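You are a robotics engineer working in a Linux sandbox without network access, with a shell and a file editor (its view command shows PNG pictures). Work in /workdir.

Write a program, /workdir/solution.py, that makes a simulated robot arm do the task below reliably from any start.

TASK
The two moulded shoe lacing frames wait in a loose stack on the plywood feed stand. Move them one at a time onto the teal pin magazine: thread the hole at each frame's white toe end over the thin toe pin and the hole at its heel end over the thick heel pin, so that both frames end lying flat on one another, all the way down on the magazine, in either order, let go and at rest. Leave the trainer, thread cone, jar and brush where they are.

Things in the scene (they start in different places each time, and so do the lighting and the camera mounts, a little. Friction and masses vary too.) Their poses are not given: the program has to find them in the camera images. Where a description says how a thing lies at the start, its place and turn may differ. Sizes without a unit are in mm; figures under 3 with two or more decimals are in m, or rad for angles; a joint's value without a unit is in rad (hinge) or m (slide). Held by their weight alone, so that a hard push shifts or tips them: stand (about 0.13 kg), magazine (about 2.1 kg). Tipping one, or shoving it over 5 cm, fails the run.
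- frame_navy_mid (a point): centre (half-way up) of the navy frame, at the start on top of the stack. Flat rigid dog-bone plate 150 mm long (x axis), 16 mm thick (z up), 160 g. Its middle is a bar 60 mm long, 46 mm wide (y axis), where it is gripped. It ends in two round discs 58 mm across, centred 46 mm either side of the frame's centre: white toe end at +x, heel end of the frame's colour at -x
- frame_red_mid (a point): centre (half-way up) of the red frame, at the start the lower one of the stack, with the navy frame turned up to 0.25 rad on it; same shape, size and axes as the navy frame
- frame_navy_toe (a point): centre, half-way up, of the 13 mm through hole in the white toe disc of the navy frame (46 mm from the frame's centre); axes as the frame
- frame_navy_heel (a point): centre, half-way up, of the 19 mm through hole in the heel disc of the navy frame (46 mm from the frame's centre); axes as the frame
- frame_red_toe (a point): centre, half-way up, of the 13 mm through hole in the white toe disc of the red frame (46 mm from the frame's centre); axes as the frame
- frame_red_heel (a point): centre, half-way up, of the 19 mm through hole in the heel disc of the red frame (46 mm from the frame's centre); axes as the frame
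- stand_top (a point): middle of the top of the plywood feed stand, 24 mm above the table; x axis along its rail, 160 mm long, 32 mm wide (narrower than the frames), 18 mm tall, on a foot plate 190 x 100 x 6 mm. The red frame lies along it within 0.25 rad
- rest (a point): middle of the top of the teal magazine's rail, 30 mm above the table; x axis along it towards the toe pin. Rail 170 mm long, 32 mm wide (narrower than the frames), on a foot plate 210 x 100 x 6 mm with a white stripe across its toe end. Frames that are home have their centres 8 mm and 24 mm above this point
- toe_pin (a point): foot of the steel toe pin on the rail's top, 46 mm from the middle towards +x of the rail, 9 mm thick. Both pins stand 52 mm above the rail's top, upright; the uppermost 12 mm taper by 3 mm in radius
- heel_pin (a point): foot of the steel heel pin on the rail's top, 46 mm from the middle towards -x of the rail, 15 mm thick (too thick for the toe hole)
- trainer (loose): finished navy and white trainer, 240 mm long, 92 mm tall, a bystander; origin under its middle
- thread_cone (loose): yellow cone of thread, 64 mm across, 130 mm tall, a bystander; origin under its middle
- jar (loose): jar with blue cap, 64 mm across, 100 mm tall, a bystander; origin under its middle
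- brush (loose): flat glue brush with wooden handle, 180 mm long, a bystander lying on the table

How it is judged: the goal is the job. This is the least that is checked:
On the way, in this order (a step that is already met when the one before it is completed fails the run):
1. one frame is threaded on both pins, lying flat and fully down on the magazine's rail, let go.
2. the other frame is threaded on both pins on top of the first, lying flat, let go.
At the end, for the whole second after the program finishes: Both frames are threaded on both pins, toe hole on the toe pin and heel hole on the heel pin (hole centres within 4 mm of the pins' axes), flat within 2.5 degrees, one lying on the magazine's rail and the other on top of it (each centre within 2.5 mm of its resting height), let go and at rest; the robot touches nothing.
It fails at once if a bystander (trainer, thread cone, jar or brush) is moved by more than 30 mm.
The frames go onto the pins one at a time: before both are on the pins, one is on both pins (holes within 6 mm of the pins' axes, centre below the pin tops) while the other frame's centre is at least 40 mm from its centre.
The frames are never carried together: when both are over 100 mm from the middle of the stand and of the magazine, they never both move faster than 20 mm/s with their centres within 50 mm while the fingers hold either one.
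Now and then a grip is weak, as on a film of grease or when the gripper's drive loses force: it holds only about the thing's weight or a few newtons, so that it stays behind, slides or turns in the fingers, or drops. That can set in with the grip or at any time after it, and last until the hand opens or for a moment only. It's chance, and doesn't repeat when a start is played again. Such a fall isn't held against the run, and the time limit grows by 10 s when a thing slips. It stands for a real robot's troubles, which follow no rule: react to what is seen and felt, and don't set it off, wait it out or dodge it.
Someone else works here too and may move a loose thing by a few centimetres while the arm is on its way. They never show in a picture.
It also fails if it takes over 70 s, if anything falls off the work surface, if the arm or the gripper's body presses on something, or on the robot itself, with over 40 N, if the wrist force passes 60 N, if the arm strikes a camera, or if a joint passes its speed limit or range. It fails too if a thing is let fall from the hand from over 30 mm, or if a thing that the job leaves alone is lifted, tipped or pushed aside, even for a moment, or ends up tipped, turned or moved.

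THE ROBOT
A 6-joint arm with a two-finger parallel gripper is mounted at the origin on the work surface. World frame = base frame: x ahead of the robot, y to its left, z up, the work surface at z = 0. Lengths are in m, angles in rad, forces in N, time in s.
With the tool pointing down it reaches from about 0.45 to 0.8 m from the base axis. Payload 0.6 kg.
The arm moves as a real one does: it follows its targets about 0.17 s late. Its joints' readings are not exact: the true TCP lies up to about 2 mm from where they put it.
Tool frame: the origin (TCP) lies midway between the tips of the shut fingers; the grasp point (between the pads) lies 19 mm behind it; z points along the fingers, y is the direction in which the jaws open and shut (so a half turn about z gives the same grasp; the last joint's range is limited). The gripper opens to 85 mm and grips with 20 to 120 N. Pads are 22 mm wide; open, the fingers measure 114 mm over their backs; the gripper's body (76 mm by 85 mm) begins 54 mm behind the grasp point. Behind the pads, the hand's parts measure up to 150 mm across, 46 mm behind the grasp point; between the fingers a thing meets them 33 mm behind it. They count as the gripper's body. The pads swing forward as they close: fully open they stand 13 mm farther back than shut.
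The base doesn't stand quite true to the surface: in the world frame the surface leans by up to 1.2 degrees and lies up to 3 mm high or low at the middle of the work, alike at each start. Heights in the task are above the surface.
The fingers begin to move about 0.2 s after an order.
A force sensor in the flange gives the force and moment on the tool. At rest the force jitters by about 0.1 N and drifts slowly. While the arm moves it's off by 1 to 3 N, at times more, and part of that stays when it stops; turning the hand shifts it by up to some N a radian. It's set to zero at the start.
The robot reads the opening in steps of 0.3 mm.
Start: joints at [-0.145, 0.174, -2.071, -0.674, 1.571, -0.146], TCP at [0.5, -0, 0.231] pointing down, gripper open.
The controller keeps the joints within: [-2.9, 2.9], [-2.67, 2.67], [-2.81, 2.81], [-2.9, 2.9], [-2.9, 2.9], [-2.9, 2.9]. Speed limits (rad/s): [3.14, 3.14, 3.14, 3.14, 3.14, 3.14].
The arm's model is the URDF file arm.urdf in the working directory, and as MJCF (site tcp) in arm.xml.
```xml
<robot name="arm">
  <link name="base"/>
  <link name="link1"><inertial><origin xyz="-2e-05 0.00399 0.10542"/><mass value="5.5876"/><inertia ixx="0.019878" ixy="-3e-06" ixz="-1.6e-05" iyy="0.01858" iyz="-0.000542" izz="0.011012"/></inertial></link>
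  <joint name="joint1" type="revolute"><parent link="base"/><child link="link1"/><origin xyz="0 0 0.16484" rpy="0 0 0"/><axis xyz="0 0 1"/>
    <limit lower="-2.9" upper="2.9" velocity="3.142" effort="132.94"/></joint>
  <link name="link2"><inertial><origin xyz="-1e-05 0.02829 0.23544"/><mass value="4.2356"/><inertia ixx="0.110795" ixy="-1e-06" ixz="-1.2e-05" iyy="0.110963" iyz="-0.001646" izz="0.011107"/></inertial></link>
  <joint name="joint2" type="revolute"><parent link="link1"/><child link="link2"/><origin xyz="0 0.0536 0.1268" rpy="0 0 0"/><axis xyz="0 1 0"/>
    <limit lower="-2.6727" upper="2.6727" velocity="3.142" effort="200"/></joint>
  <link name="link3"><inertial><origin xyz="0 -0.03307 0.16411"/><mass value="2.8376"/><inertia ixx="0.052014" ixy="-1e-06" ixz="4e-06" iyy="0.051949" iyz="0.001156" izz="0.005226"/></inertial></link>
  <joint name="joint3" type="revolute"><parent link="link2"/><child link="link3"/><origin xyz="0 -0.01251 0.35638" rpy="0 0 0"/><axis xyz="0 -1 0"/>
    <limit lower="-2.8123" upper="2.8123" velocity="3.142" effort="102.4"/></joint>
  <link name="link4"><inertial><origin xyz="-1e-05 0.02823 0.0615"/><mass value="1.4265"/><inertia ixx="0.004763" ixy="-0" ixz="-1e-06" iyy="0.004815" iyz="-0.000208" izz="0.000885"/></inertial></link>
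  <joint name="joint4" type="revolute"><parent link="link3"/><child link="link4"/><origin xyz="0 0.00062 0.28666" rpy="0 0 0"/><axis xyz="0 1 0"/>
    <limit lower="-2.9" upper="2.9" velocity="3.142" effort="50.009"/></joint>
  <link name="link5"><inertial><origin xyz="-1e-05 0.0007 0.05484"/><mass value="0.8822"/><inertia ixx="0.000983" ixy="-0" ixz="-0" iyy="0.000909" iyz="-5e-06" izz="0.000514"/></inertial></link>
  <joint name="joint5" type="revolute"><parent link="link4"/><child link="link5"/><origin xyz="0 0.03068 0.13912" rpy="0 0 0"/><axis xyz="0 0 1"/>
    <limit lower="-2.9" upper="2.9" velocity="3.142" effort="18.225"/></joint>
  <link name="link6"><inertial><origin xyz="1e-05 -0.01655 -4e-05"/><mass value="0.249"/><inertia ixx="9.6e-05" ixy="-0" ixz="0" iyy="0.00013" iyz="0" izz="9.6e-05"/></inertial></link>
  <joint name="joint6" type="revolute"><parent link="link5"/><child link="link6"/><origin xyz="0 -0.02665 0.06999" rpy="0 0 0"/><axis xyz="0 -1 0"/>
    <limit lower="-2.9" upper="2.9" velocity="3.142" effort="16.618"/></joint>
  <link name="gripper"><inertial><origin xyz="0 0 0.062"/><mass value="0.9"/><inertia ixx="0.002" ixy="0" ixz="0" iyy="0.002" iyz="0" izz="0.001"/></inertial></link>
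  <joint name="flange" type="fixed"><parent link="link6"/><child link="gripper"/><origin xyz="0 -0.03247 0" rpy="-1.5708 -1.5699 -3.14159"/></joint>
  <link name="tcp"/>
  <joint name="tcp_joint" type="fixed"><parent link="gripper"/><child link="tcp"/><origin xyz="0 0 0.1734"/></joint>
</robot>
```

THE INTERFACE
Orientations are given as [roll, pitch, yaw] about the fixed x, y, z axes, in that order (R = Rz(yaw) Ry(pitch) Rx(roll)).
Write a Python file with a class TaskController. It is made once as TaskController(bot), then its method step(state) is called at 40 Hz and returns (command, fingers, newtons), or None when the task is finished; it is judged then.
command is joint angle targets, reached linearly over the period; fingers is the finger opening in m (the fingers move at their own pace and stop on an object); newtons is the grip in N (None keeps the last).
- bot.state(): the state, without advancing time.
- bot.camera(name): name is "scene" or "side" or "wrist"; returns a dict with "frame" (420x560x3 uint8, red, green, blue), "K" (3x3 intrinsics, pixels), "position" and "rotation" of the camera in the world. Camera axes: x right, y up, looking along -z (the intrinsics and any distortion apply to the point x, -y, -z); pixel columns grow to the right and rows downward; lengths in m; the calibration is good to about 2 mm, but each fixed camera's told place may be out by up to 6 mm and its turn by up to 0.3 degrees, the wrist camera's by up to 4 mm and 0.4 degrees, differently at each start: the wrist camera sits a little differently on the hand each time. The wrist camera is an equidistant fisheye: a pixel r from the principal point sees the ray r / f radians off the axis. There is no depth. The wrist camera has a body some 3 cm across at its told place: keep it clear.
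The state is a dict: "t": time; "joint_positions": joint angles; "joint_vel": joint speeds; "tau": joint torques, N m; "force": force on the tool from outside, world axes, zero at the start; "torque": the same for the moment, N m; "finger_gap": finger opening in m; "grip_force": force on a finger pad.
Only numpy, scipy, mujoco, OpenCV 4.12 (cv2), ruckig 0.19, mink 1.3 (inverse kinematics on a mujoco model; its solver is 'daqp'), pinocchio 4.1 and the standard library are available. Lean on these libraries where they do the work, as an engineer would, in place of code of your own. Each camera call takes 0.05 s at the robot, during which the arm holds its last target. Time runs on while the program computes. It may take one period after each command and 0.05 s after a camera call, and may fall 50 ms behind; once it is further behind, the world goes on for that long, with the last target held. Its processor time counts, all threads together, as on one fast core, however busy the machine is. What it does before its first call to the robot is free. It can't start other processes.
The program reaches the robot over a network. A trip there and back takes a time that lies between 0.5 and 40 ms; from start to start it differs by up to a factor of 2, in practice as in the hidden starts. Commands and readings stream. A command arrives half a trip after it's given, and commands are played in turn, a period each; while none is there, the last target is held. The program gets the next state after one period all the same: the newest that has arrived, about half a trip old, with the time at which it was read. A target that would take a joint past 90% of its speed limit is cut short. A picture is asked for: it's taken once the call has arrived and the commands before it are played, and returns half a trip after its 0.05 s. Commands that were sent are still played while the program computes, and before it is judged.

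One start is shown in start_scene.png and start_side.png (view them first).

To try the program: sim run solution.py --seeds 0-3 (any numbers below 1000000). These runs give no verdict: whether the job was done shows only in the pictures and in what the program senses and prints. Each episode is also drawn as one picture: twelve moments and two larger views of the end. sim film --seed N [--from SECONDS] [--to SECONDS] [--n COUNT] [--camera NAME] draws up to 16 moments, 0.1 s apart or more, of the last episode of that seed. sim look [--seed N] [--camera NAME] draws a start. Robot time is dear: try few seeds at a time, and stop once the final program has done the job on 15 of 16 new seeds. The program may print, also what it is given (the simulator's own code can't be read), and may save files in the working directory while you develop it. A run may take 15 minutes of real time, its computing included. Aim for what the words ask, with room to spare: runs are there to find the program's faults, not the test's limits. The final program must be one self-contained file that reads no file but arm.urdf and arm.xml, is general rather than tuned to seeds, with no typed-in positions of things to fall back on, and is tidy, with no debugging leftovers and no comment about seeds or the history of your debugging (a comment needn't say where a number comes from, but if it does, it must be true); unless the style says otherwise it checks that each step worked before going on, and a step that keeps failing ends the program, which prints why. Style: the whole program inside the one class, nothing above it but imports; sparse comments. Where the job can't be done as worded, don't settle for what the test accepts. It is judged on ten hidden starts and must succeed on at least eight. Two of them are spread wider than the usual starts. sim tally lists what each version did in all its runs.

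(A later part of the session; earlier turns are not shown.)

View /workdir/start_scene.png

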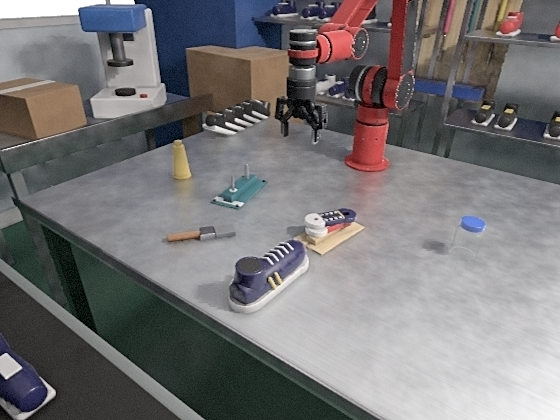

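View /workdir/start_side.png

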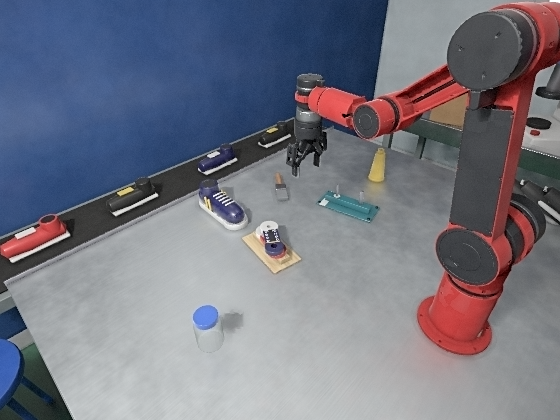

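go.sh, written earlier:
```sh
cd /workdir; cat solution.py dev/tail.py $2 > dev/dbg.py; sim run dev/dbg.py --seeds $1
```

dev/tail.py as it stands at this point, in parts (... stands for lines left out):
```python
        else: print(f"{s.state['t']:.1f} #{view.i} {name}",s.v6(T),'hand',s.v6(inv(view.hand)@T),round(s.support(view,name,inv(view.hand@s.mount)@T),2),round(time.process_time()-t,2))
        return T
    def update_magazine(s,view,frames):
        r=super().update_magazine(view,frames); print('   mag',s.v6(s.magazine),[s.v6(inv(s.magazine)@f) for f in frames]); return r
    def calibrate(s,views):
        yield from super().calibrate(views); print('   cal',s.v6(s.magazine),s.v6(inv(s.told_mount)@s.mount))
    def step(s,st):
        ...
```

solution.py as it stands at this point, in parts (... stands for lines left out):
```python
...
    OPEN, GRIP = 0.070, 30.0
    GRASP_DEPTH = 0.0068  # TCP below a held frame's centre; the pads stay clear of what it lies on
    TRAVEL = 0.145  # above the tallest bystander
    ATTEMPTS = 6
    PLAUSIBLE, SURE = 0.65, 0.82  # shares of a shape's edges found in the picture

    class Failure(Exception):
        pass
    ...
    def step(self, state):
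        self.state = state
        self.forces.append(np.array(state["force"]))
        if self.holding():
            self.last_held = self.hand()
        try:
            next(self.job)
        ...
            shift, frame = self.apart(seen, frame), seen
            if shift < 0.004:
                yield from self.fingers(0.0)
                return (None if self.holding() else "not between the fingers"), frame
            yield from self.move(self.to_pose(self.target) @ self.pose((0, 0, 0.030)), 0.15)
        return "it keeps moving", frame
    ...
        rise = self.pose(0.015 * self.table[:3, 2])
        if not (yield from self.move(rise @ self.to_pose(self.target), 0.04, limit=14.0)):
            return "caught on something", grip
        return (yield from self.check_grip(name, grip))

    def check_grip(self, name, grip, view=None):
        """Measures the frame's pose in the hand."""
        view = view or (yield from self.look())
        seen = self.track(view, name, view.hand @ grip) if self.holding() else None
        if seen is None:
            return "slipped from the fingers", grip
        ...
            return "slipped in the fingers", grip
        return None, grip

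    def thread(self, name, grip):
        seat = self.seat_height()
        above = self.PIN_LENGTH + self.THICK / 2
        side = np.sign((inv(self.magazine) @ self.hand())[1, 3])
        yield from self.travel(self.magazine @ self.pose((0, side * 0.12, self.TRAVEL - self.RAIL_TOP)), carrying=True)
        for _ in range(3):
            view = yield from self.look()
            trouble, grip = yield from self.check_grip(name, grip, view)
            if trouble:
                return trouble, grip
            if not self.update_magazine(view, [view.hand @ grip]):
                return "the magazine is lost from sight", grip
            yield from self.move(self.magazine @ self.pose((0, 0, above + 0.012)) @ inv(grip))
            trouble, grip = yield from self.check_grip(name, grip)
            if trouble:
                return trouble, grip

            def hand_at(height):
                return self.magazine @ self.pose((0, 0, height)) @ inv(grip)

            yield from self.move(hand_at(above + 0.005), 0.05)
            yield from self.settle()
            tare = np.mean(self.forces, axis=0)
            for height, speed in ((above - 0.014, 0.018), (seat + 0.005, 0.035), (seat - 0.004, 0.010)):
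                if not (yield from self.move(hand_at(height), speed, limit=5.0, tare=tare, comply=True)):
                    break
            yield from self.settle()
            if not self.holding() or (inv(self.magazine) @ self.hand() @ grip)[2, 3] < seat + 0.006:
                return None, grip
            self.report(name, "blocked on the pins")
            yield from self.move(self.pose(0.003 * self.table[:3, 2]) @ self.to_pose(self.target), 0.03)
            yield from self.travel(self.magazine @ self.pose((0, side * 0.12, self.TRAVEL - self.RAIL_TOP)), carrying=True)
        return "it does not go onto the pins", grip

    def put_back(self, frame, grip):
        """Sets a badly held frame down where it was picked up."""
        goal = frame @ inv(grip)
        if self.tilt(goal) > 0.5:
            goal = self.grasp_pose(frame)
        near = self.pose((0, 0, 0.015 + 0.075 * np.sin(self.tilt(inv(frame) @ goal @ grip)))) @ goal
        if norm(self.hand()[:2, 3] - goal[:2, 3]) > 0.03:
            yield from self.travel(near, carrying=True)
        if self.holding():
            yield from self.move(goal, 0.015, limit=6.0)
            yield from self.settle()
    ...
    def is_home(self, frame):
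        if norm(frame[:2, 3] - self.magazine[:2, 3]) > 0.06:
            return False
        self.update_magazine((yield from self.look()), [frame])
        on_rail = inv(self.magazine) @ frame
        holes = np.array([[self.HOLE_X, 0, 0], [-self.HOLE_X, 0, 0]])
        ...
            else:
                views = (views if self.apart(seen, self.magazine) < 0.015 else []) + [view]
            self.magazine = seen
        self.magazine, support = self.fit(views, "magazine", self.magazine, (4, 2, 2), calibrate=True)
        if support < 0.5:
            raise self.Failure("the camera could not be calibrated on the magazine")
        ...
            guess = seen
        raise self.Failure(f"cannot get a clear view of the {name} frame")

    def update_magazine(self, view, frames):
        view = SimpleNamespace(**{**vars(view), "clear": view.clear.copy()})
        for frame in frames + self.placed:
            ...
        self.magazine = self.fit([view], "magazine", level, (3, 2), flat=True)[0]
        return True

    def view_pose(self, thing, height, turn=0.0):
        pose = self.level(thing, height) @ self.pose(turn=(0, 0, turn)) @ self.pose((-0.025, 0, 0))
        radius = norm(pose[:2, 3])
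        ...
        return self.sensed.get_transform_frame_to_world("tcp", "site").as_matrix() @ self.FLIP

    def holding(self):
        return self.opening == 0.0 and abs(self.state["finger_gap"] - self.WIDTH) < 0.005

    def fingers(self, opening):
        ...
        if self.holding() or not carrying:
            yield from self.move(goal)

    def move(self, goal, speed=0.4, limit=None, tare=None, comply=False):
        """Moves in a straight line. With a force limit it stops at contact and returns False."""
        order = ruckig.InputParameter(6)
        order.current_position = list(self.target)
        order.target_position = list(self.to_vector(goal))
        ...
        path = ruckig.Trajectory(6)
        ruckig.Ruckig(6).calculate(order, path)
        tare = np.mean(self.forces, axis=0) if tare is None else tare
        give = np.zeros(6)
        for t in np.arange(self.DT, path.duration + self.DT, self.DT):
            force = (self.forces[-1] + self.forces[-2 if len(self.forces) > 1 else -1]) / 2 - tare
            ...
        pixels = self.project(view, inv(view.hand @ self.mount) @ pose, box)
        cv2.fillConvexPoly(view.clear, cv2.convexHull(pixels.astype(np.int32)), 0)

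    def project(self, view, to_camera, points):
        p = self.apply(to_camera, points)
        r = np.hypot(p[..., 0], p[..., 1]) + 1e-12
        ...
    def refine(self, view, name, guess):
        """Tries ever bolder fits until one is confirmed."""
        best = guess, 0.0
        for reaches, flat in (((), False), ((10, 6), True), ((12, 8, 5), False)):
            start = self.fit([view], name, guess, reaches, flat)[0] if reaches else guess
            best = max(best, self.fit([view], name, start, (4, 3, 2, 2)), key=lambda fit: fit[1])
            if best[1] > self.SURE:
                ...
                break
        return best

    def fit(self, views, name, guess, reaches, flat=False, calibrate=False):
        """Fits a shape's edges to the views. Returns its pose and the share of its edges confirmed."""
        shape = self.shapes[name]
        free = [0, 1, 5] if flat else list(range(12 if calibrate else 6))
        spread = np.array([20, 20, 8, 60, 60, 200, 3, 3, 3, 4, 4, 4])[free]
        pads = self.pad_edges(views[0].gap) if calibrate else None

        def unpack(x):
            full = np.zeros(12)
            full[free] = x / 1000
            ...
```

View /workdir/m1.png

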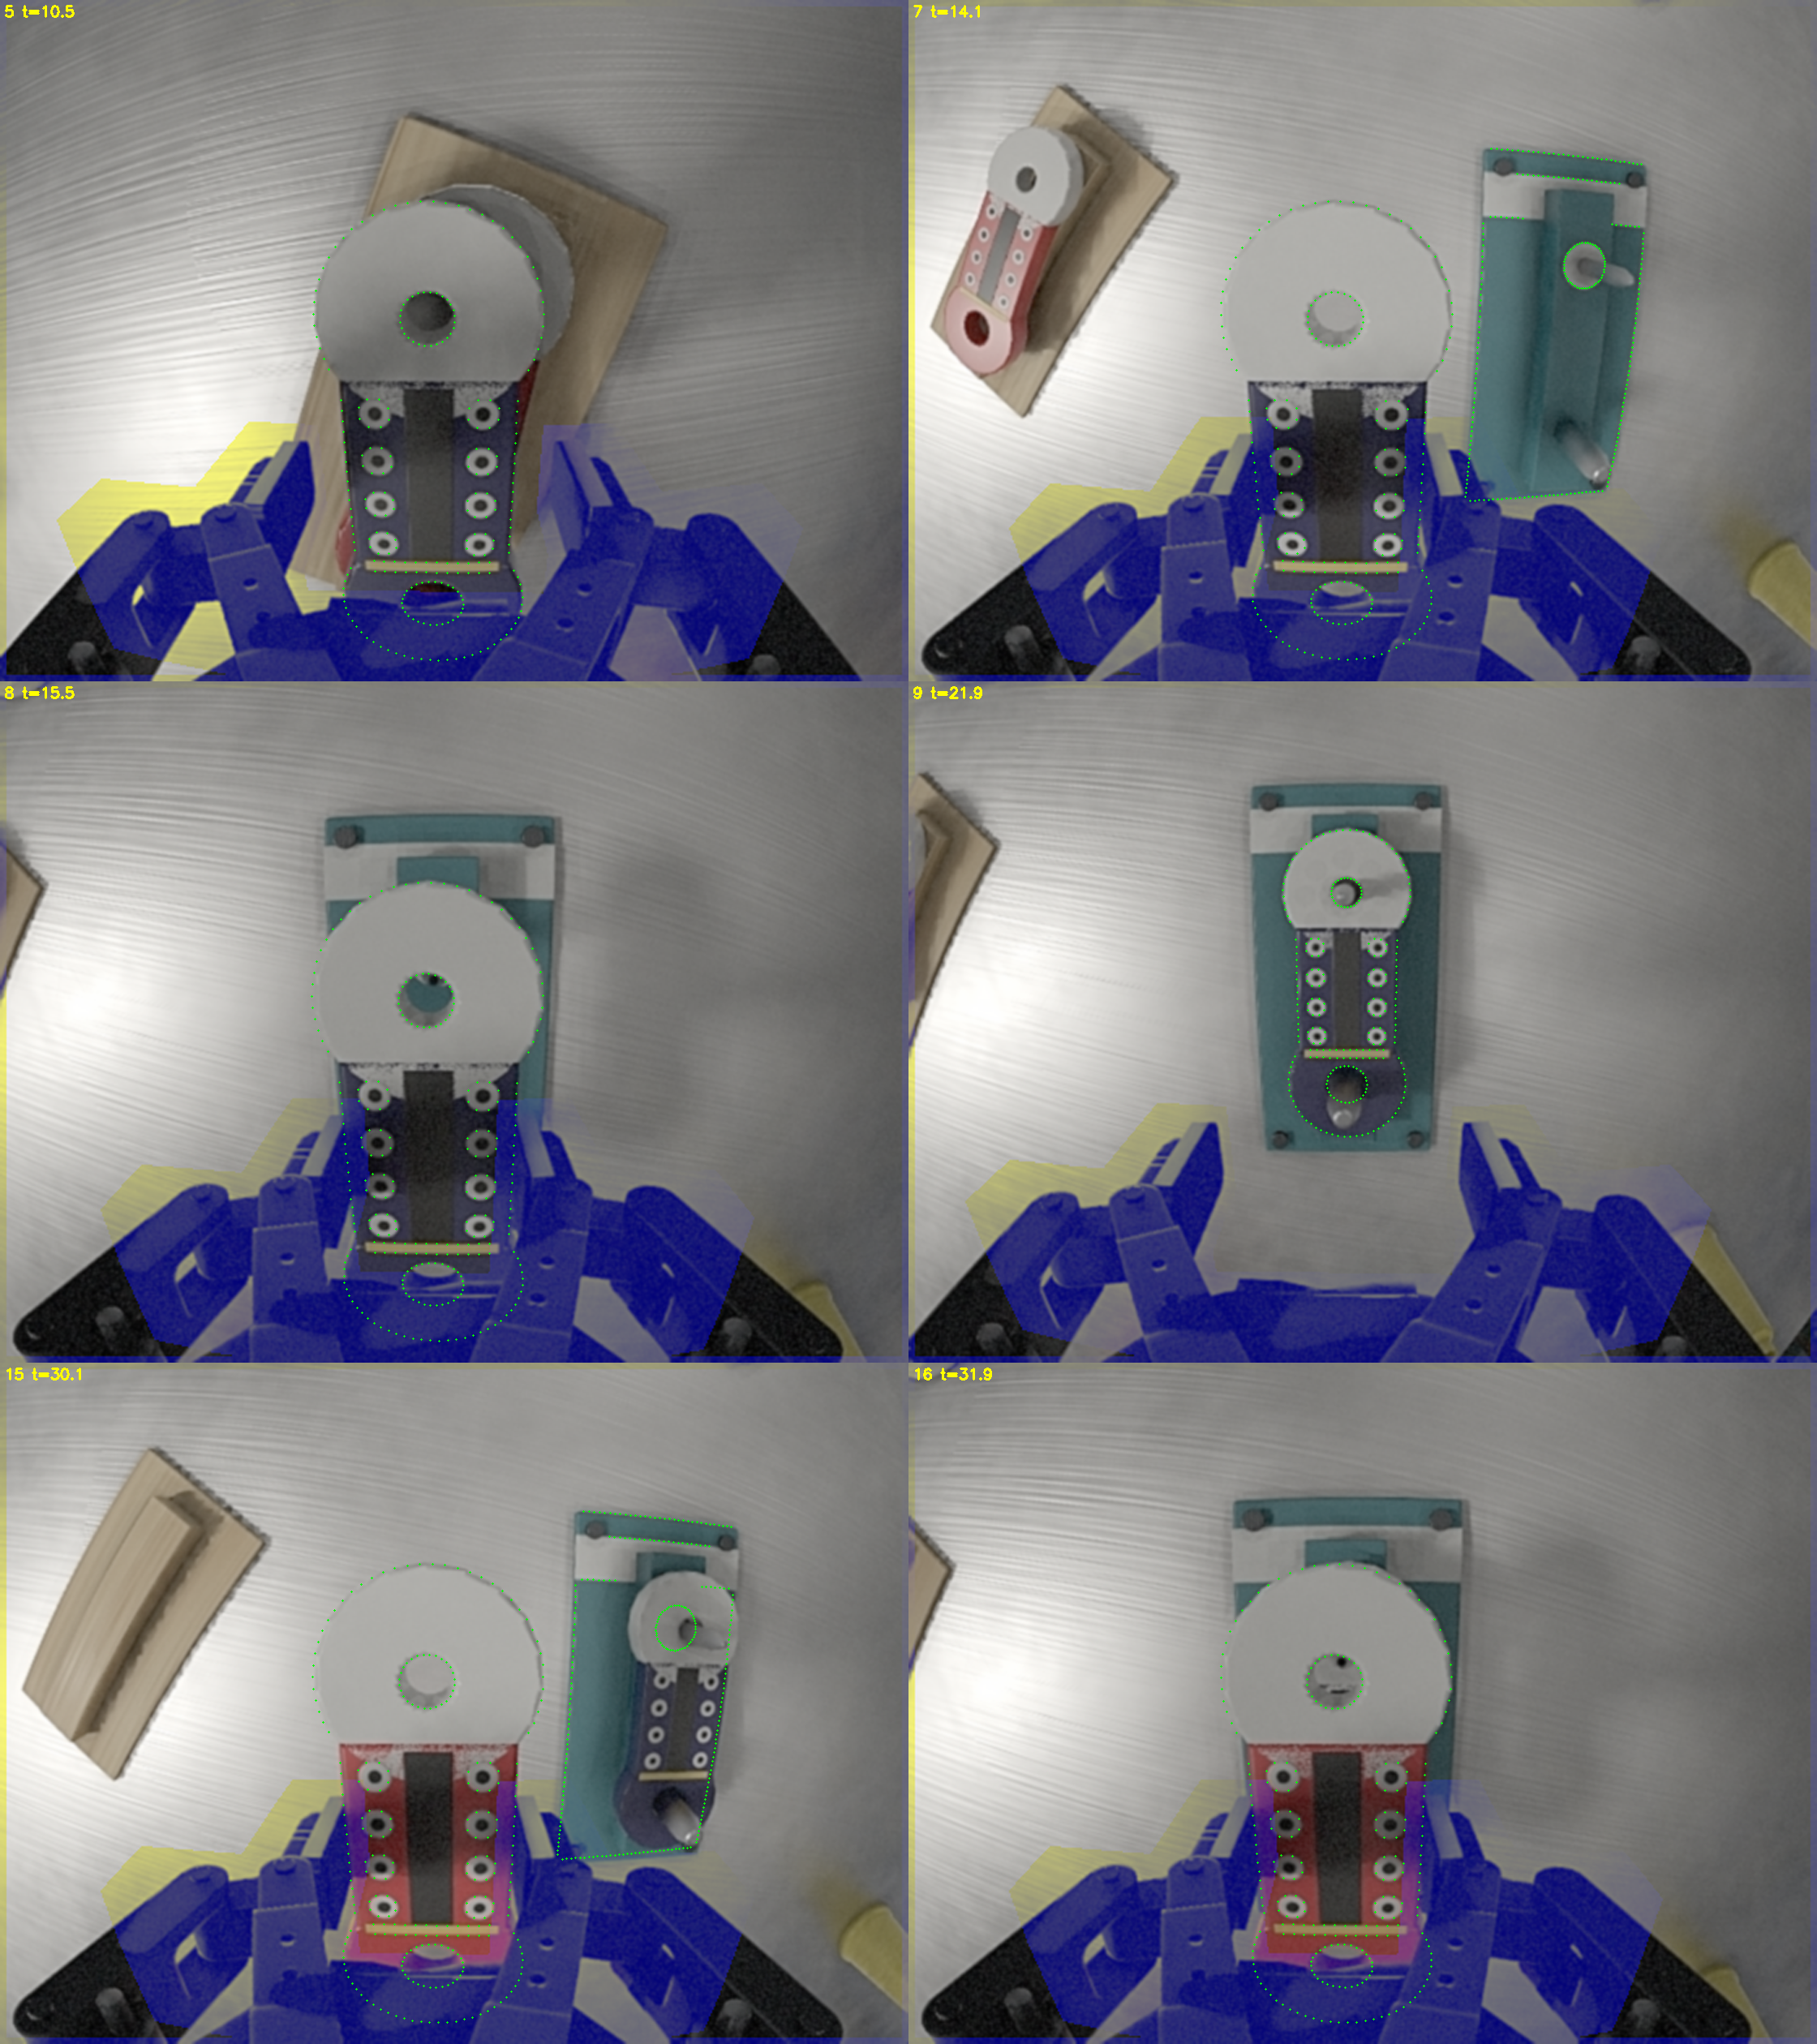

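```bash
cd /workdir; python - <<'E'
s=open('solution.py').read()
def rep(a,b):
    global s
    assert s.count(a)==1,a
    s=s.replace(a,b)
def between(a,b,new):
    global s
    i=s.index(a); j=s.index(b,i); s=s[:i]+new+s[j:]
between("    def thread(self","    def put_back",'''    def thread(self, name, grip):
        """Carries the frame over, lines its holes up with the pins and feels it down to its seat."""
        seat, above = self.seat_height(), self.PIN_LENGTH + self.THICK / 2
        side = np.sign((inv(self.magazine) @ self.hand())[1, 3])

        def hand_at(height):
            return self.magazine @ self.pose((0, 0, height)) @ inv(grip)

        for _ in range(3):
            beside = self.magazine @ self.pose((0, side * 0.12, self.TRAVEL - self.RAIL_TOP))
            yield from self.travel(beside, carrying=True)
            view = yield from self.look()
            trouble, grip = self.check_grip(view, name, grip)
            if trouble:
                return trouble, grip
            if not self.update_magazine(view, view.hand @ grip):
                return "the magazine is lost from sight", grip
            yield from self.move(hand_at(above + 0.018))
            view = yield from self.look()
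            trouble, grip = self.check_grip(view, name, grip)
            if trouble:
                return trouble, grip
            if not self.trim_magazine(view, view.hand @ grip):
                self.report(name, "the magazine has moved")
                continue
            yield from self.move(hand_at(above + 0.004), 0.08)
            yield from self.settle()
            tare = np.mean(self.forces, axis=0)
            for height, speed in ((above - 0.014, 0.02), (seat + 0.005, 0.035), (seat - 0.004, 0.01)):
                if not (yield from self.move(hand_at(height), speed, limit=4.5, tare=tare)):
                    break
            yield from self.settle()
            if not self.holding() or (inv(self.magazine) @ self.hand() @ grip)[2, 3] < seat + 0.006:
                return None, grip
            self.report(name, "blocked on the pins")
            yield from self.move(hand_at(above + 0.01), 0.04, limit=14.0)
        return "it does not go onto the pins", grip

''')
between("        return (yield from self.check_grip(name, grip))","        seen = self.track(view, name, view.hand",'''        return self.check_grip((yield from self.look()), name, grip)

    def check_grip(self, view, name, grip):
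        """Measures the frame's pose in the hand."""
''')
between("    def update_magazine","    def view_pose",'''    def update_magazine(self, view, frame):
        self.blank_frames(view, frame)
        seen = self.track(view, "magazine", self.magazine)
        if seen is not None:
            self.magazine = self.fit([view], "magazine", self.level(seen, self.RAIL_TOP), (3, 2), self.FLAT)[0]
        return seen is not None

    def trim_magazine(self, view, frame):
        """Corrects the magazine's place by its toe end, the part that shows past a frame held over it."""
        self.blank_frames(view, frame)
        self.magazine, _ = self.fit([view], "magazine", self.magazine, (4, 3, 2), free=(0, 1))
        m = self.match(view, self.shapes["magazine"].outline, inv(view.hand @ self.mount) @ self.magazine, 3, view.clear)
        return (abs(m.offsets) < 1.2).sum() > self.PLAUSIBLE * m.visible

''')
rep("    def project(self",'''    def blank_frames(self, view, frame):
        for pose in [frame] + self.placed:
            self.blank(view, pose, (-0.075, -0.03, -0.008), (0.075, 0.03, 0.008))

    def project(self''')
rep("self.update_magazine((yield from self.look()), [frame])","self.update_magazine((yield from self.look()), frame)")
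rep("reaches, flat=False, calibrate=False):","reaches, free=range(6)):")
rep('''        """Fits a shape's edges to the views. Returns its pose and the share of its edges confirmed."""
        shape = self.shapes[name]
        free = [0, 1, 5] if flat else list(range(12 if calibrate else 6))
''','''        """Fits a shape's edges to the views. Returns its pose and the share of its edges confirmed.

        The unknowns that may be free are the shape's shift and turn (0 to 5) and the camera's (6 to 11).
        """
        shape, free = self.shapes[name], list(free)
        calibrate = max(free) > 5
''')
rep("(4, 2, 2), calibrate=True)","(4, 2, 2), free=range(12))")
rep('''for reaches, flat in (((), False), ((10, 6), True), ((12, 8, 5), False)):
            start = self.fit([view], name, guess, reaches, flat)[0] if reaches else guess''','''for reaches, free in (((), ()), ((10, 6), self.FLAT), ((12, 8, 5), range(6))):
            start = self.fit([view], name, guess, reaches, free)[0] if reaches else guess''')
rep("    ATTEMPTS = 6\n","    ATTEMPTS = 6\n    FLAT = (0, 1, 5)  # x, y and yaw\n")
rep('''abs(self.state["finger_gap"] - self.WIDTH) < 0.005''','''self.state["finger_gap"] > 0.012''')
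rep('''                return (None if self.holding() else "not between the fingers"), frame''','''                gripped = abs(self.state["finger_gap"] - self.WIDTH) < 0.003
                return (None if gripped else "not squarely between the fingers"), frame''')
between("    def move(self","        order = ruckig",'''    def move(self, goal, speed=0.4, limit=None, tare=None):
        """Moves in a straight line. Given a force limit, it stops at contact or on losing its load and returns False."""
''')
between("        give = np.zeros(6)","    # Vision",'''        loaded = self.holding()
        for t in np.arange(self.DT, path.duration + self.DT, self.DT):
            if limit and (norm(np.mean(list(self.forces)[-2:], axis=0) - tare) > limit or loaded != self.holding()):
                self.target = self.to_vector(self.hand())
                return False
            self.target = np.array(path.at_time(min(t, path.duration))[0])
            yield
        return True

''')
rep("        if self.holding():\n            self.last_held","        if self.holding() and abs(state[\"finger_gap\"] - self.WIDTH) < 0.003:\n            self.last_held")
open('solution.py','w').write(s)
s=open('dev/tail.py').read()
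rep('''frames):
        r=super().update_magazine(view,frames); print('   mag',s.v6(s.magazine),[s.v6(inv(s.magazine)@f) for f in frames]); return r''','''f):
        r=super().update_magazine(view,f); print('   mag',s.v6(s.magazine),s.v6(inv(s.magazine)@f)); return r
    def trim_magazine(s,view,f):
        r=super().trim_magazine(view,f); print('   trim',s.v6(s.magazine),r); return r''')
open('dev/tail.py','w').write(s)
E
sh dev/go.sh 1-4
```

```text
seed 1: ran (84.91 s, 5.69 s of it while the program computed)
  peaks (forces smoothed over 0.04 s; joint_speed as a share of its limit): {'wrist_N': 6.27, 'joint_speed': 0.5}
  printed:
    4.4 #1 magazine [501.9, 140.6, 25.9, -0.7, -1.0, -5.0] hand [24.4, -2.5, -144.7, -0.8, -0.9, -34.2] 0.95 0.02
    6.0 #2 magazine [504.6, 142.9, 26.3, -1.3, -1.2, -5.1] hand [25.7, 3.6, -118.6, -1.3, -1.2, 34.1] 0.99 0.02
       cal [504.8, 139.8, 24.5, -1.3, -1.2, -5.3] [1.7, -1.8, 1.1, 0.1, 0.1, 0.3]
    8.2 #3 navy [475.4, -309.2, 47.7, -2.4, -0.4, 10.3] hand [29.0, 0.8, -102.6, -0.8, 0.4, -0.2] 0.97 0.02
    9.5 #4 navy [475.8, -309.3, 49.3, -1.2, -0.6, 10.1] hand [0.2, 0.1, -22.1, 1.2, -0.1, -0.2] 0.94 0.02
    10.7 #5 navy [475.8, -309.3, 49.5, -0.9, -0.4, 10.0] hand [0.1, -0.1, 6.3, 0.3, 0.1, -0.1] 0.89 0.02
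    12.0 #6 navy [475.7, -309.0, 63.7, -1.1, -0.9, 10.0] hand [0.0, 0.2, 6.5, 0.1, -0.3, -0.2] 0.88 0.02
    14.6 #7 navy [491.1, 22.9, 148.8, -0.6, -1.3, -5.5] hand [-0.1, 0.1, 6.3, 0.7, -0.1, -0.1] 0.84 0.02
    14.6 #7 magazine [505.2, 139.8, 26.2, -2.4, -0.7, -5.3] hand [0.3, 120.6, -113.5, -1.1, 0.6, 0.1] 0.92 0.02
       mag [505.1, 140.1, 24.5, -1.3, -1.2, -5.2] [-0.5, -120.9, 121.6, 0.7, -0.1, -0.3]
    15.9 #8 navy NONE
    23.5 #9 navy [475.5, -309.3, 47.9, -2.5, -0.5, 10.4] hand [25.2, -0.8, -101.9, -0.9, 0.3, 0.4] 0.96 0.02
    23.5 s, navy frame: slipped from the fingers
    24.9 #10 navy [475.9, -309.3, 49.4, -1.2, -0.6, 10.2] hand [0.2, 0.1, -22.3, 1.3, -0.1, -0.2] 0.95 0.02
    26.1 #11 navy [476.0, -309.3, 49.5, -1.1, -0.5, 10.1] hand [0.2, -0.0, 6.4, 0.2, 0.1, -0.1] 0.92 0.02
    30.6 #13 navy [474.6, -308.8, 47.6, -2.0, -0.4, 10.2] hand [23.5, 0.3, -102.0, -0.5, 0.4, 0.1] 0.97 0.02
    30.6 s, navy frame: slipped from the fingers
    31.8 #14 navy [475.0, -308.9, 49.4, -1.1, -0.7, 10.0] hand [0.3, 0.1, -22.1, 1.0, -0.3, -0.2] 0.96 0.02
    33.0 #15 navy [475.1, -308.9, 49.5, -0.9, -0.4, 9.9] hand [0.1, -0.1, 6.3, 0.2, 0.3, -0.1] 0.93 0.02
    34.3 #16 navy [474.8, -308.6, 63.5, -1.3, -0.7, 9.9] hand [-0.1, 0.1, 6.3, -0.2, 0.0, -0.1] 0.86 0.02
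    36.9 #17 navy [491.7, 23.2, 148.7, -0.8, -1.1, -5.5] hand [-0.1, 0.1, 6.3, 0.5, 0.1, -0.2] 0.85 0.02
    36.9 #17 magazine [505.2, 139.5, 26.8, -2.5, -0.6, -5.3] hand [0.0, 119.9, -113.0, -1.2, 0.7, 0.0] 0.95 0.02
       mag [505.1, 140.1, 24.5, -1.3, -1.2, -5.2] [-0.1, -120.5, 121.5, 0.5, 0.1, -0.2]
    38.3 #18 navy NONE
    45.7 #19 navy [474.7, -308.8, 47.9, -2.4, -0.4, 10.4] hand [25.2, -0.7, -101.9, -0.8, 0.4, 0.5] 0.97 0.02
    45.7 s, navy frame: slipped from the fingers
    47.0 #20 navy [475.1, -308.8, 49.4, -1.1, -0.6, 10.1] hand [0.2, 0.2, -22.4, 1.3, -0.1, -0.3] 0.95 0.02
    48.2 #21 navy [475.1, -308.8, 49.4, -1.0, -0.4, 10.0] hand [0.1, -0.1, 6.2, 0.1, 0.1, -0.1] 0.92 0.02
    49.5 #22 navy [474.6, -308.6, 56.5, -1.4, 1.5, 9.8] hand [-0.3, 0.1, -0.6, -0.3, 2.1, -0.3] 0.93 0.09
    52.7 #23 navy [474.9, -308.9, 47.9, -2.2, -0.5, 10.4] hand [25.3, -0.5, -101.9, -0.7, 0.3, 0.4] 0.97 0.02
    52.7 s, navy frame: slipped in the fingers
    54.0 #24 navy [475.2, -308.8, 49.2, -1.0, -0.5, 10.1] hand [0.1, 0.2, -22.4, 1.2, 0.1, -0.2] 0.96 0.02
    55.2 #25 navy [475.4, -308.8, 49.4, -0.9, -0.4, 10.0] hand [0.2, -0.1, 6.4, 0.2, 0.0, -0.1] 0.91 0.02
    56.5 #26 navy [475.1, -308.6, 63.5, -1.2, -0.7, 10.0] hand [0.0, 0.1, 6.4, -0.1, -0.2, -0.1] 0.87 0.02
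    59.0 #27 navy [491.6, 23.2, 148.9, -0.7, -1.5, -5.5] hand [-0.1, 0.1, 6.4, 0.6, -0.3, -0.2] 0.84 0.02
    59.0 #27 magazine [505.2, 139.8, 26.0, -2.3, -0.7, -5.3] hand [0.1, 120.3, -113.7, -1.0, 0.6, -0.1] 0.94 0.02
       mag [505.1, 140.1, 24.5, -1.3, -1.2, -5.3] [-0.0, -120.5, 121.6, 0.6, -0.3, -0.2]
    60.4 #28 navy NONE
    data/r_8.pkl
    67.8 #29 navy [475.0, -308.9, 47.8, -2.4, -0.4, 10.4] hand [25.2, -0.8, -101.9, -0.8, 0.5, 0.4] 0.97 0.02
    67.8 s, navy frame: slipped from the fingers
    data/r_8.pkl
    69.2 #30 navy [475.4, -308.9, 49.3, -1.1, -0.5, 10.1] hand [0.2, 0.2, -22.2, 1.4, -0.1, -0.3] 0.96 0.02
    data/r_8.pkl
    70.4 #31 navy [475.5, -308.8, 49.5, -1.0, -0.4, 10.0] hand [0.2, -0.1, 6.4, 0.1, 0.0, -0.1] 0.94 0.02
    71.7 #32 navy [475.3, -308.6, 63.6, -1.2, -0.7, 9.9] hand [-0.0, 0.1, 6.4, -0.1, -0.2, -0.1] 0.88 0.02
    data/r_8.pkl
    74.4 #33 navy [491.6, 23.3, 148.8, -0.8, -1.7, -5.5] hand [-0.2, 0.1, 6.3, 0.6, -0.4, -0.2] 0.85 0.02
    74.4 #33 magazine [505.2, 139.6, 26.5, -2.4, -0.6, -5.3] hand [-0.0, 120.0, -113.3, -1.1, 0.6, 0.0] 0.94 0.02
       mag [505.1, 140.1, 24.5, -1.3, -1.2, -5.2] [-0.1, -120.5, 121.6, 0.6, -0.5, -0.3]
    data/r_8.pkl
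    75.8 #34 navy NONE
    data/r_8.pkl
    data/r_8.pkl
    data/r_8.pkl
    83.5 #35 navy [475.4, -308.9, 48.0, -2.4, -0.5, 10.5] hand [25.2, -0.7, -101.7, -0.8, 0.3, 0.5] 0.97 0.02
    83.5 s, navy frame: slipped from the fingers
    Stopped: the navy frame is not home after 6 attempts
    data/r_8.pkl
seed 2: ran (39.88 s, 2.86 s of it while the program computed)
  peaks (forces smoothed over 0.04 s; joint_speed as a share of its limit): {'wrist_N': 4.41, 'joint_speed': 0.49}; upsets: ['magazine was moved 19 mm at 3.6 s']
  printed:
    4.3 #1 magazine [627.1, -194.9, 32.1, -0.6, -1.3, -25.6] hand [41.6, -12.4, -138.5, -0.6, -1.2, -34.2] 0.99 0.23
    6.1 #2 magazine [626.8, -190.6, 31.9, -1.5, -1.0, -25.6] hand [20.7, 2.2, -113.1, -1.5, -1.0, 34.3] 1.0 0.02
       cal [629.8, -192.3, 31.4, -1.1, -1.0, -25.4] [-1.5, -3.6, -0.4, -0.1, -0.1, -0.2]
    8.1 #3 navy [572.7, 156.8, 42.1, -0.7, -0.4, -11.7] hand [28.0, 1.1, -95.5, 0.6, 0.4, 0.4] 0.96 0.02
    9.3 #4 navy [573.1, 156.8, 43.0, -0.8, -0.5, -11.7] hand [0.1, -0.1, -22.8, -0.1, 0.0, -0.1] 0.95 0.02
    10.6 #5 navy [573.4, 156.7, 43.6, -1.2, -0.3, -11.6] hand [0.4, 0.1, 6.9, -0.4, 0.1, 0.1] 0.97 0.02
    11.8 #6 navy [573.3, 157.2, 57.7, -1.1, -0.3, -11.7] hand [0.1, 0.0, 6.8, -0.3, 0.2, 0.1] 0.96 0.02
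    14.3 #7 navy [679.9, -80.2, 150.3, -1.9, -0.9, -25.0] hand [-0.3, 0.1, 6.1, -0.8, 0.2, 0.3] 0.88 0.02
    14.3 #7 magazine [629.5, -193.6, 31.6, 0.3, -0.9, -25.3] hand [0.4, -121.7, -115.0, 1.4, 0.1, 0.1] 0.99 0.02
       mag [629.6, -193.1, 31.5, -1.1, -1.0, -25.5] [-1.1, 121.3, 121.2, -0.8, 0.2, 0.5]
    15.7 #8 navy [629.8, -191.1, 110.7, -0.8, -1.6, -25.7] hand [0.3, 0.0, 7.1, -0.5, -0.3, 0.1] 0.91 0.02
       trim [630.2, -192.3, 31.4, -1.1, -1.0, -25.5] True
    21.6 #9 navy [630.5, -192.4, 38.7, -2.6, -1.1, -25.5] hand [24.2, -0.2, -107.3, -1.5, -0.1, 0.0] 0.9 0.03
    21.8 #10 magazine [630.1, -192.6, 30.4, -0.7, -0.5, -25.3] hand [23.7, -0.5, -115.9, 0.4, 0.5, 0.2] 0.99 0.02
       mag [629.8, -192.2, 31.4, -1.1, -1.0, -25.3] [0.9, 0.0, 7.2, -1.5, -0.1, -0.2]
    23.8 #11 red [571.1, 157.9, 25.8, -1.8, -0.6, -25.1] hand [22.8, 1.5, -111.7, -0.7, 0.5, -13.4] 0.92 0.59
    25.6 #12 red [571.9, 158.1, 27.2, -1.0, -0.7, -25.3] hand [0.4, 0.2, -22.5, 0.8, -0.0, -0.2] 0.98 0.02
    26.8 #13 red [572.2, 157.9, 27.6, -1.0, -0.7, -25.2] hand [0.5, 0.2, 6.7, 0.0, -0.1, 0.1] 0.97 0.02
    28.1 #14 red [572.1, 158.1, 41.7, -0.9, -0.6, -25.1] hand [0.2, 0.1, 6.7, 0.0, 0.1, 0.2] 0.96 0.02
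    30.6 #15 red [680.0, -80.2, 150.4, -1.4, -1.2, -24.8] hand [-0.1, 0.1, 6.2, -0.3, -0.2, 0.6] 0.81 1.05
    30.6 #15 magazine [629.5, -193.7, 31.3, 0.2, -0.8, -25.4] hand [0.6, -121.9, -115.3, 1.3, 0.2, -0.1] 0.84 0.02
       mag [629.6, -193.3, 31.5, -1.1, -1.0, -25.4] [-0.7, 121.5, 121.3, -0.3, -0.2, 0.6]
    33.1 #16 red [630.0, -191.3, 110.8, -0.9, -1.3, -25.6] hand [0.7, 0.1, 7.2, -0.1, -0.4, 0.3] 0.87 0.02
       trim [630.3, -192.2, 31.4, -1.1, -1.0, -25.4] True
    38.3 #17 red [630.4, -191.4, 54.4, 0.1, -0.7, -25.7] hand [23.9, 0.2, -91.6, 1.1, 0.3, -0.3] 0.96 0.02
    38.6 #18 magazine [630.2, -192.4, 30.2, -1.2, -0.7, -25.3] hand [23.5, -0.3, -116.1, -0.1, 0.3, 0.1] 0.99 0.02
       mag [629.8, -192.3, 31.4, -1.1, -1.0, -25.3] [0.6, 0.6, 23.0, 1.1, 0.3, -0.4]
    Both frames are home.
    data/r_6.pkl
seed 3: stopped at 80.00 s: out of time (80.0 s, 3.32 s of it while the program computed)
  peaks (forces smoothed over 0.04 s; joint_speed as a share of its limit): {'wrist_N': 6.65, 'joint_speed': 0.53}; upsets: ['magazine was moved 25 mm at 3.3 s']
  printed:
    4.3 #1 magazine [499.7, 120.0, 27.5, -1.0, -0.9, -19.4] hand [19.3, 22.8, -143.1, -1.0, -0.9, -34.4] 0.99 0.22
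    6.2 #2 magazine [499.5, 120.4, 27.2, -1.2, -0.8, -19.4] hand [24.5, 0.4, -117.7, -1.2, -0.9, 34.2] 0.98 0.02
       cal [500.0, 120.5, 24.7, -1.3, -0.9, -19.5] [-1.4, -0.7, 2.4, 0.1, 0.2, 0.1]
    8.2 #3 navy [508.8, -267.5, 48.3, -2.1, -0.8, -3.3] hand [26.6, 1.6, -102.0, -0.5, -0.2, -0.6] 0.96 0.02
    9.5 #4 navy [509.1, -267.7, 49.1, -1.0, -0.9, -3.5] hand [0.1, 0.0, -23.1, 1.1, -0.0, -0.1] 0.93 0.02
    10.8 #5 navy [509.2, -267.8, 49.3, -1.1, -0.6, -3.5] hand [0.2, -0.1, 6.4, -0.1, 0.2, 0.0] 0.94 0.02
    15.4 #7 navy [507.6, -262.9, 48.1, -2.3, -0.6, -3.7] hand [23.0, 4.6, -101.6, -0.9, -0.1, -0.2] 0.94 0.09
    15.4 s, navy frame: slipped from the fingers
    16.7 #8 navy [508.0, -263.1, 49.0, -1.2, -0.7, -3.8] hand [0.2, 0.0, -22.9, 1.2, -0.0, -0.1] 0.91 0.02
    17.9 #9 navy [508.1, -263.2, 49.2, -1.2, -0.6, -3.8] hand [0.2, -0.1, 6.4, 0.0, 0.1, 0.0] 0.91 0.02
    19.3 #10 navy [507.9, -263.0, 63.5, -1.1, -0.6, -3.8] hand [0.1, 0.1, 6.6, 0.1, 0.1, 0.0] 0.92 0.02
    21.8 #11 navy [458.9, 10.4, 148.8, -1.6, -0.7, -19.1] hand [-0.4, 0.1, 5.9, -0.3, 0.2, 0.4] 0.83 0.02
    21.8 #11 magazine [500.3, 121.7, 23.9, -1.9, -1.1, -19.5] hand [-0.7, 121.5, -116.3, -0.6, -0.1, -0.0] 0.94 0.02
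       mag [500.0, 120.9, 24.7, -1.3, -0.9, -19.3] [-0.4, -120.6, 121.4, -0.3, 0.2, 0.2]
    23.1 #12 navy [500.0, 122.3, 103.6, -1.1, -0.9, -19.7] hand [0.1, 0.1, 6.5, -0.1, 0.3, 0.0] 0.95 0.02
       trim [500.3, 120.7, 24.7, -1.3, -0.9, -19.3] True
    29.2 #13 navy [500.8, 121.1, 32.0, -0.4, -1.2, -19.5] hand [24.4, -0.1, -107.3, 0.9, -0.3, -0.2] 0.92 0.02
    29.4 #14 magazine [500.6, 120.0, 23.4, -0.6, -0.3, -19.4] hand [24.2, -1.1, -116.3, 0.7, 0.6, -0.1] 0.99 0.02
       mag [500.1, 120.5, 24.7, -1.3, -0.9, -19.5] [0.6, 0.6, 7.3, 0.9, -0.3, -0.0]
    31.5 #15 red [507.9, -269.1, 31.8, 0.8, -0.8, 2.4] hand [23.8, -1.7, -118.6, 2.3, -0.4, 5.7] 0.95 0.02
    32.8 #16 red [508.3, -269.8, 32.8, -1.8, -0.6, 2.6] hand [0.1, -0.5, -22.8, -2.6, 0.3, 0.3] 0.95 0.02
    34.1 #17 red [508.4, -269.9, 33.0, -1.0, -0.1, 2.6] hand [0.1, -0.2, 6.5, 0.8, 0.4, 0.0] 0.88 0.02
    35.4 #18 red [508.2, -269.2, 47.2, -1.1, -0.3, 2.7] hand [0.0, 0.2, 6.6, 0.8, 0.3, 0.0] 0.97 0.02
    38.0 #19 red [459.1, 10.4, 149.0, -1.0, -0.5, -19.0] hand [-0.3, 0.1, 6.1, 0.3, 0.5, 0.5] 0.85 0.02
    38.0 #19 magazine NONE
       mag [500.1, 120.5, 24.7, -1.3, -0.9, -19.5] [0.0, -120.2, 121.6, 0.3, 0.4, 0.4]
    44.1 #20 red [508.3, -269.3, 31.9, -0.9, -0.5, 2.0] hand [25.3, 0.3, -118.1, 0.7, -0.1, -0.6] 0.98 0.02
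    44.1 s, red frame: the magazine is lost from sight
    45.5 #21 red [508.7, -269.7, 32.8, -1.6, -0.5, 2.1] hand [0.1, -0.2, -22.9, -0.7, 0.1, 0.1] 0.93 0.02
    46.7 #22 red [508.8, -269.8, 32.9, -1.3, -0.1, 2.1] hand [0.1, -0.1, 6.4, 0.3, 0.3, 0.0] 0.88 0.02
    48.0 #23 red [508.7, -269.2, 47.3, -0.8, -0.3, 2.2] hand [0.0, 0.2, 6.7, 0.8, 0.2, 0.0] 0.96 0.02
    50.6 #24 red [459.1, 10.5, 149.0, -0.9, -0.7, -19.1] hand [-0.4, 0.1, 6.1, 0.3, 0.3, 0.4] 0.86 0.02
    50.6 #24 magazine NONE
       mag [500.1, 120.5, 24.7, -1.3, -0.9, -19.5] [0.0, -120.2, 121.6, 0.4, 0.2, 0.4]
    56.8 #25 red [508.7, -269.1, 31.7, 0.3, -0.4, 1.6] hand [25.3, 0.3, -118.2, 1.8, -0.1, -0.5] 0.97 0.02
    56.8 s, red frame: the magazine is lost from sight
    58.2 #26 red [509.1, -269.7, 32.9, -1.8, -0.6, 1.8] hand [0.1, -0.3, -22.7, -2.0, -0.1, 0.1] 0.94 0.02
    59.4 #27 red [509.2, -269.7, 32.9, -1.3, -0.2, 1.8] hand [0.1, -0.1, 6.3, 0.4, 0.5, 0.0] 0.89 0.02
    60.7 #28 red [509.0, -269.1, 47.2, -0.9, -0.3, 1.9] hand [-0.0, 0.1, 6.5, 0.8, 0.4, 0.1] 0.96 0.02
    63.3 #29 red [459.1, 10.4, 149.0, -1.0, -0.6, -19.1] hand [-0.3, 0.1, 6.1, 0.3, 0.4, 0.4] 0.86 0.03
    63.3 #29 magazine NONE
       mag [500.1, 120.5, 24.7, -1.3, -0.9, -19.5] [0.1, -120.2, 121.7, 0.3, 0.4, 0.3]
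    data/r_7.pkl
    data/r_7.pkl
    69.5 #30 red [509.1, -269.2, 31.9, -1.1, -0.3, 1.3] hand [25.1, 0.3, -118.1, 0.5, 0.1, -0.5] 0.98 0.02
    69.5 s, red frame: the magazine is lost from sight
    70.9 #31 red [509.4, -269.7, 32.8, -1.9, -0.4, 1.4] hand [0.1, -0.2, -22.8, -0.8, -0.1, 0.1] 0.93 0.02
    data/r_7.pkl
    72.2 #32 red [509.5, -269.7, 33.0, -1.3, -0.2, 1.5] hand [0.2, -0.1, 6.4, 0.5, 0.2, 0.1] 0.89 0.02
    data/r_7.pkl
    73.6 #33 red [509.3, -269.0, 47.2, -1.3, -0.2, 1.5] hand [0.0, 0.1, 6.6, 0.5, 0.2, 0.0] 0.96 0.02
    data/r_7.pkl
    76.2 #34 red [459.1, 10.4, 149.1, -1.0, -0.8, -19.1] hand [-0.3, 0.1, 6.2, 0.3, 0.2, 0.4] 0.85 0.02
    76.2 #34 magazine NONE
       mag [500.1, 120.5, 24.7, -1.3, -0.9, -19.5] [0.1, -120.2, 121.7, 0.3, 0.1, 0.4]
    data/r_7.pkl
    data/r_7.pkl
seed 4: ran (39.64 s, 2.11 s of it while the program computed)
  peaks (forces smoothed over 0.04 s; joint_speed as a share of its limit): {'wrist_N': 6.35, 'joint_speed': 0.49}
  printed:
    4.5 #1 magazine [521.8, -275.8, 28.2, -0.1, -1.0, -18.4] hand [25.1, 0.1, -142.3, -0.1, -1.0, -34.7] 1.0 0.01
    6.2 #2 magazine [521.3, -275.4, 28.4, -0.8, -1.0, -18.4] hand [23.8, -0.0, -117.1, -0.7, -1.0, 34.3] 1.0 0.02
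       cal [521.7, -275.0, 30.8, -0.3, -1.3, -18.4] [-0.9, 1.4, -2.0, 0.2, -0.0, 0.1]
    8.3 #3 navy [571.3, 133.3, 42.5, 0.1, -0.8, -12.4] hand [26.9, -0.8, -99.7, 0.5, 0.5, -0.2] 0.95 0.02
    9.5 #4 navy [571.8, 133.0, 44.1, -0.4, -0.9, -12.4] hand [0.4, -0.3, -22.2, -0.5, -0.1, 0.0] 0.92 0.02
    10.7 #5 navy [571.9, 133.0, 44.2, -0.8, -0.9, -12.5] hand [0.2, 0.1, 6.3, -0.4, -0.0, -0.1] 0.9 0.02
    12.0 #6 navy [570.8, 133.5, 56.8, -0.2, -0.3, -12.9] hand [-1.0, 0.1, 4.8, 0.2, 0.7, -0.5] 0.89 0.02
    14.6 #7 navy [557.1, -159.1, 151.4, -0.4, -1.5, -18.7] hand [-0.2, 0.0, 6.1, -0.1, -0.2, -0.3] 0.83 0.02
    14.6 #7 magazine [521.5, -276.6, 29.4, 0.5, -1.4, -18.3] hand [0.3, -122.2, -116.6, 0.7, -0.0, 0.1] 0.98 0.02
       mag [521.8, -275.7, 30.8, -0.3, -1.3, -18.6] [-0.9, 121.2, 121.2, -0.1, -0.2, -0.1]
    16.0 #8 navy [520.6, -274.5, 109.4, -0.9, -1.4, -18.2] hand [-0.0, -0.1, 6.3, -0.8, -0.2, -0.0] 0.92 0.02
       trim [521.8, -275.0, 30.8, -0.3, -1.3, -18.6] True
    21.7 #9 navy [522.6, -275.1, 38.5, 0.4, -1.7, -18.4] hand [24.7, 0.6, -107.0, 0.6, -0.4, 0.2] 0.91 0.02
    22.0 #10 magazine [522.2, -275.0, 29.5, -0.5, -0.7, -18.5] hand [24.0, 0.6, -116.1, -0.2, 0.6, 0.1] 1.0 0.02
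       mag [521.7, -275.0, 30.8, -0.3, -1.3, -18.5] [1.1, 0.1, 7.6, 0.7, -0.3, 0.1]
    24.1 #11 red [566.5, 130.9, 26.2, 0.0, -0.8, -25.8] hand [20.4, -2.8, -115.9, 0.1, 0.6, -13.3] 0.98 0.58
    25.9 #12 red [567.1, 130.9, 27.9, -0.2, -1.0, -25.9] hand [0.3, -0.0, -22.2, -0.3, -0.1, -0.1] 0.97 0.02
    27.1 #13 red [567.4, 130.9, 28.0, 0.0, -1.2, -25.9] hand [0.3, 0.2, 6.3, 0.3, -0.3, -0.0] 0.92 0.02
    28.4 #14 red [567.2, 130.9, 42.4, -0.7, -1.4, -25.8] hand [0.2, -0.0, 6.6, -0.5, -0.4, 0.0] 0.89 0.02
    31.0 #15 red [557.2, -159.1, 151.6, -0.2, -1.9, -18.7] hand [-0.1, 0.1, 6.2, 0.1, -0.6, -0.3] 0.86 0.02
    31.0 #15 magazine [521.6, -277.5, 27.6, 1.6, -1.1, -18.3] hand [0.7, -122.9, -118.4, 1.8, 0.2, 0.2] 0.79 0.44
       mag [521.6, -276.1, 30.8, -0.3, -1.3, -18.4] [-0.3, 121.7, 121.3, 0.1, -0.6, -0.3]
    32.9 #16 red [520.5, -275.0, 109.6, -1.1, -1.0, -18.2] hand [0.1, -0.1, 6.7, -0.8, -0.2, -0.1] 0.85 0.03
       trim [521.7, -275.0, 30.8, -0.3, -1.3, -18.4] True
    38.1 #17 red [521.9, -274.9, 54.3, -0.1, -1.0, -18.1] hand [24.4, 0.5, -91.1, 0.1, 0.2, 0.2] 0.92 0.02
    38.3 #18 magazine [522.1, -275.1, 29.6, -0.3, -0.7, -18.5] hand [24.1, 0.6, -116.0, -0.0, 0.6, -0.1] 1.0 0.02
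       mag [521.5, -274.9, 30.8, -0.3, -1.3, -18.5] [0.8, 0.0, 23.5, 0.1, 0.3, 0.3]
    Both frames are home.
    data/r_5.pkl
seed 1 drawn, picture: /workdir/pics/film_9_1.png
seed 2 drawn, picture: /workdir/pics/film_9_2.png
seed 3 drawn, picture: /workdir/pics/film_9_3.png
seed 4 drawn, picture: /workdir/pics/film_9_4.png
4 run
```

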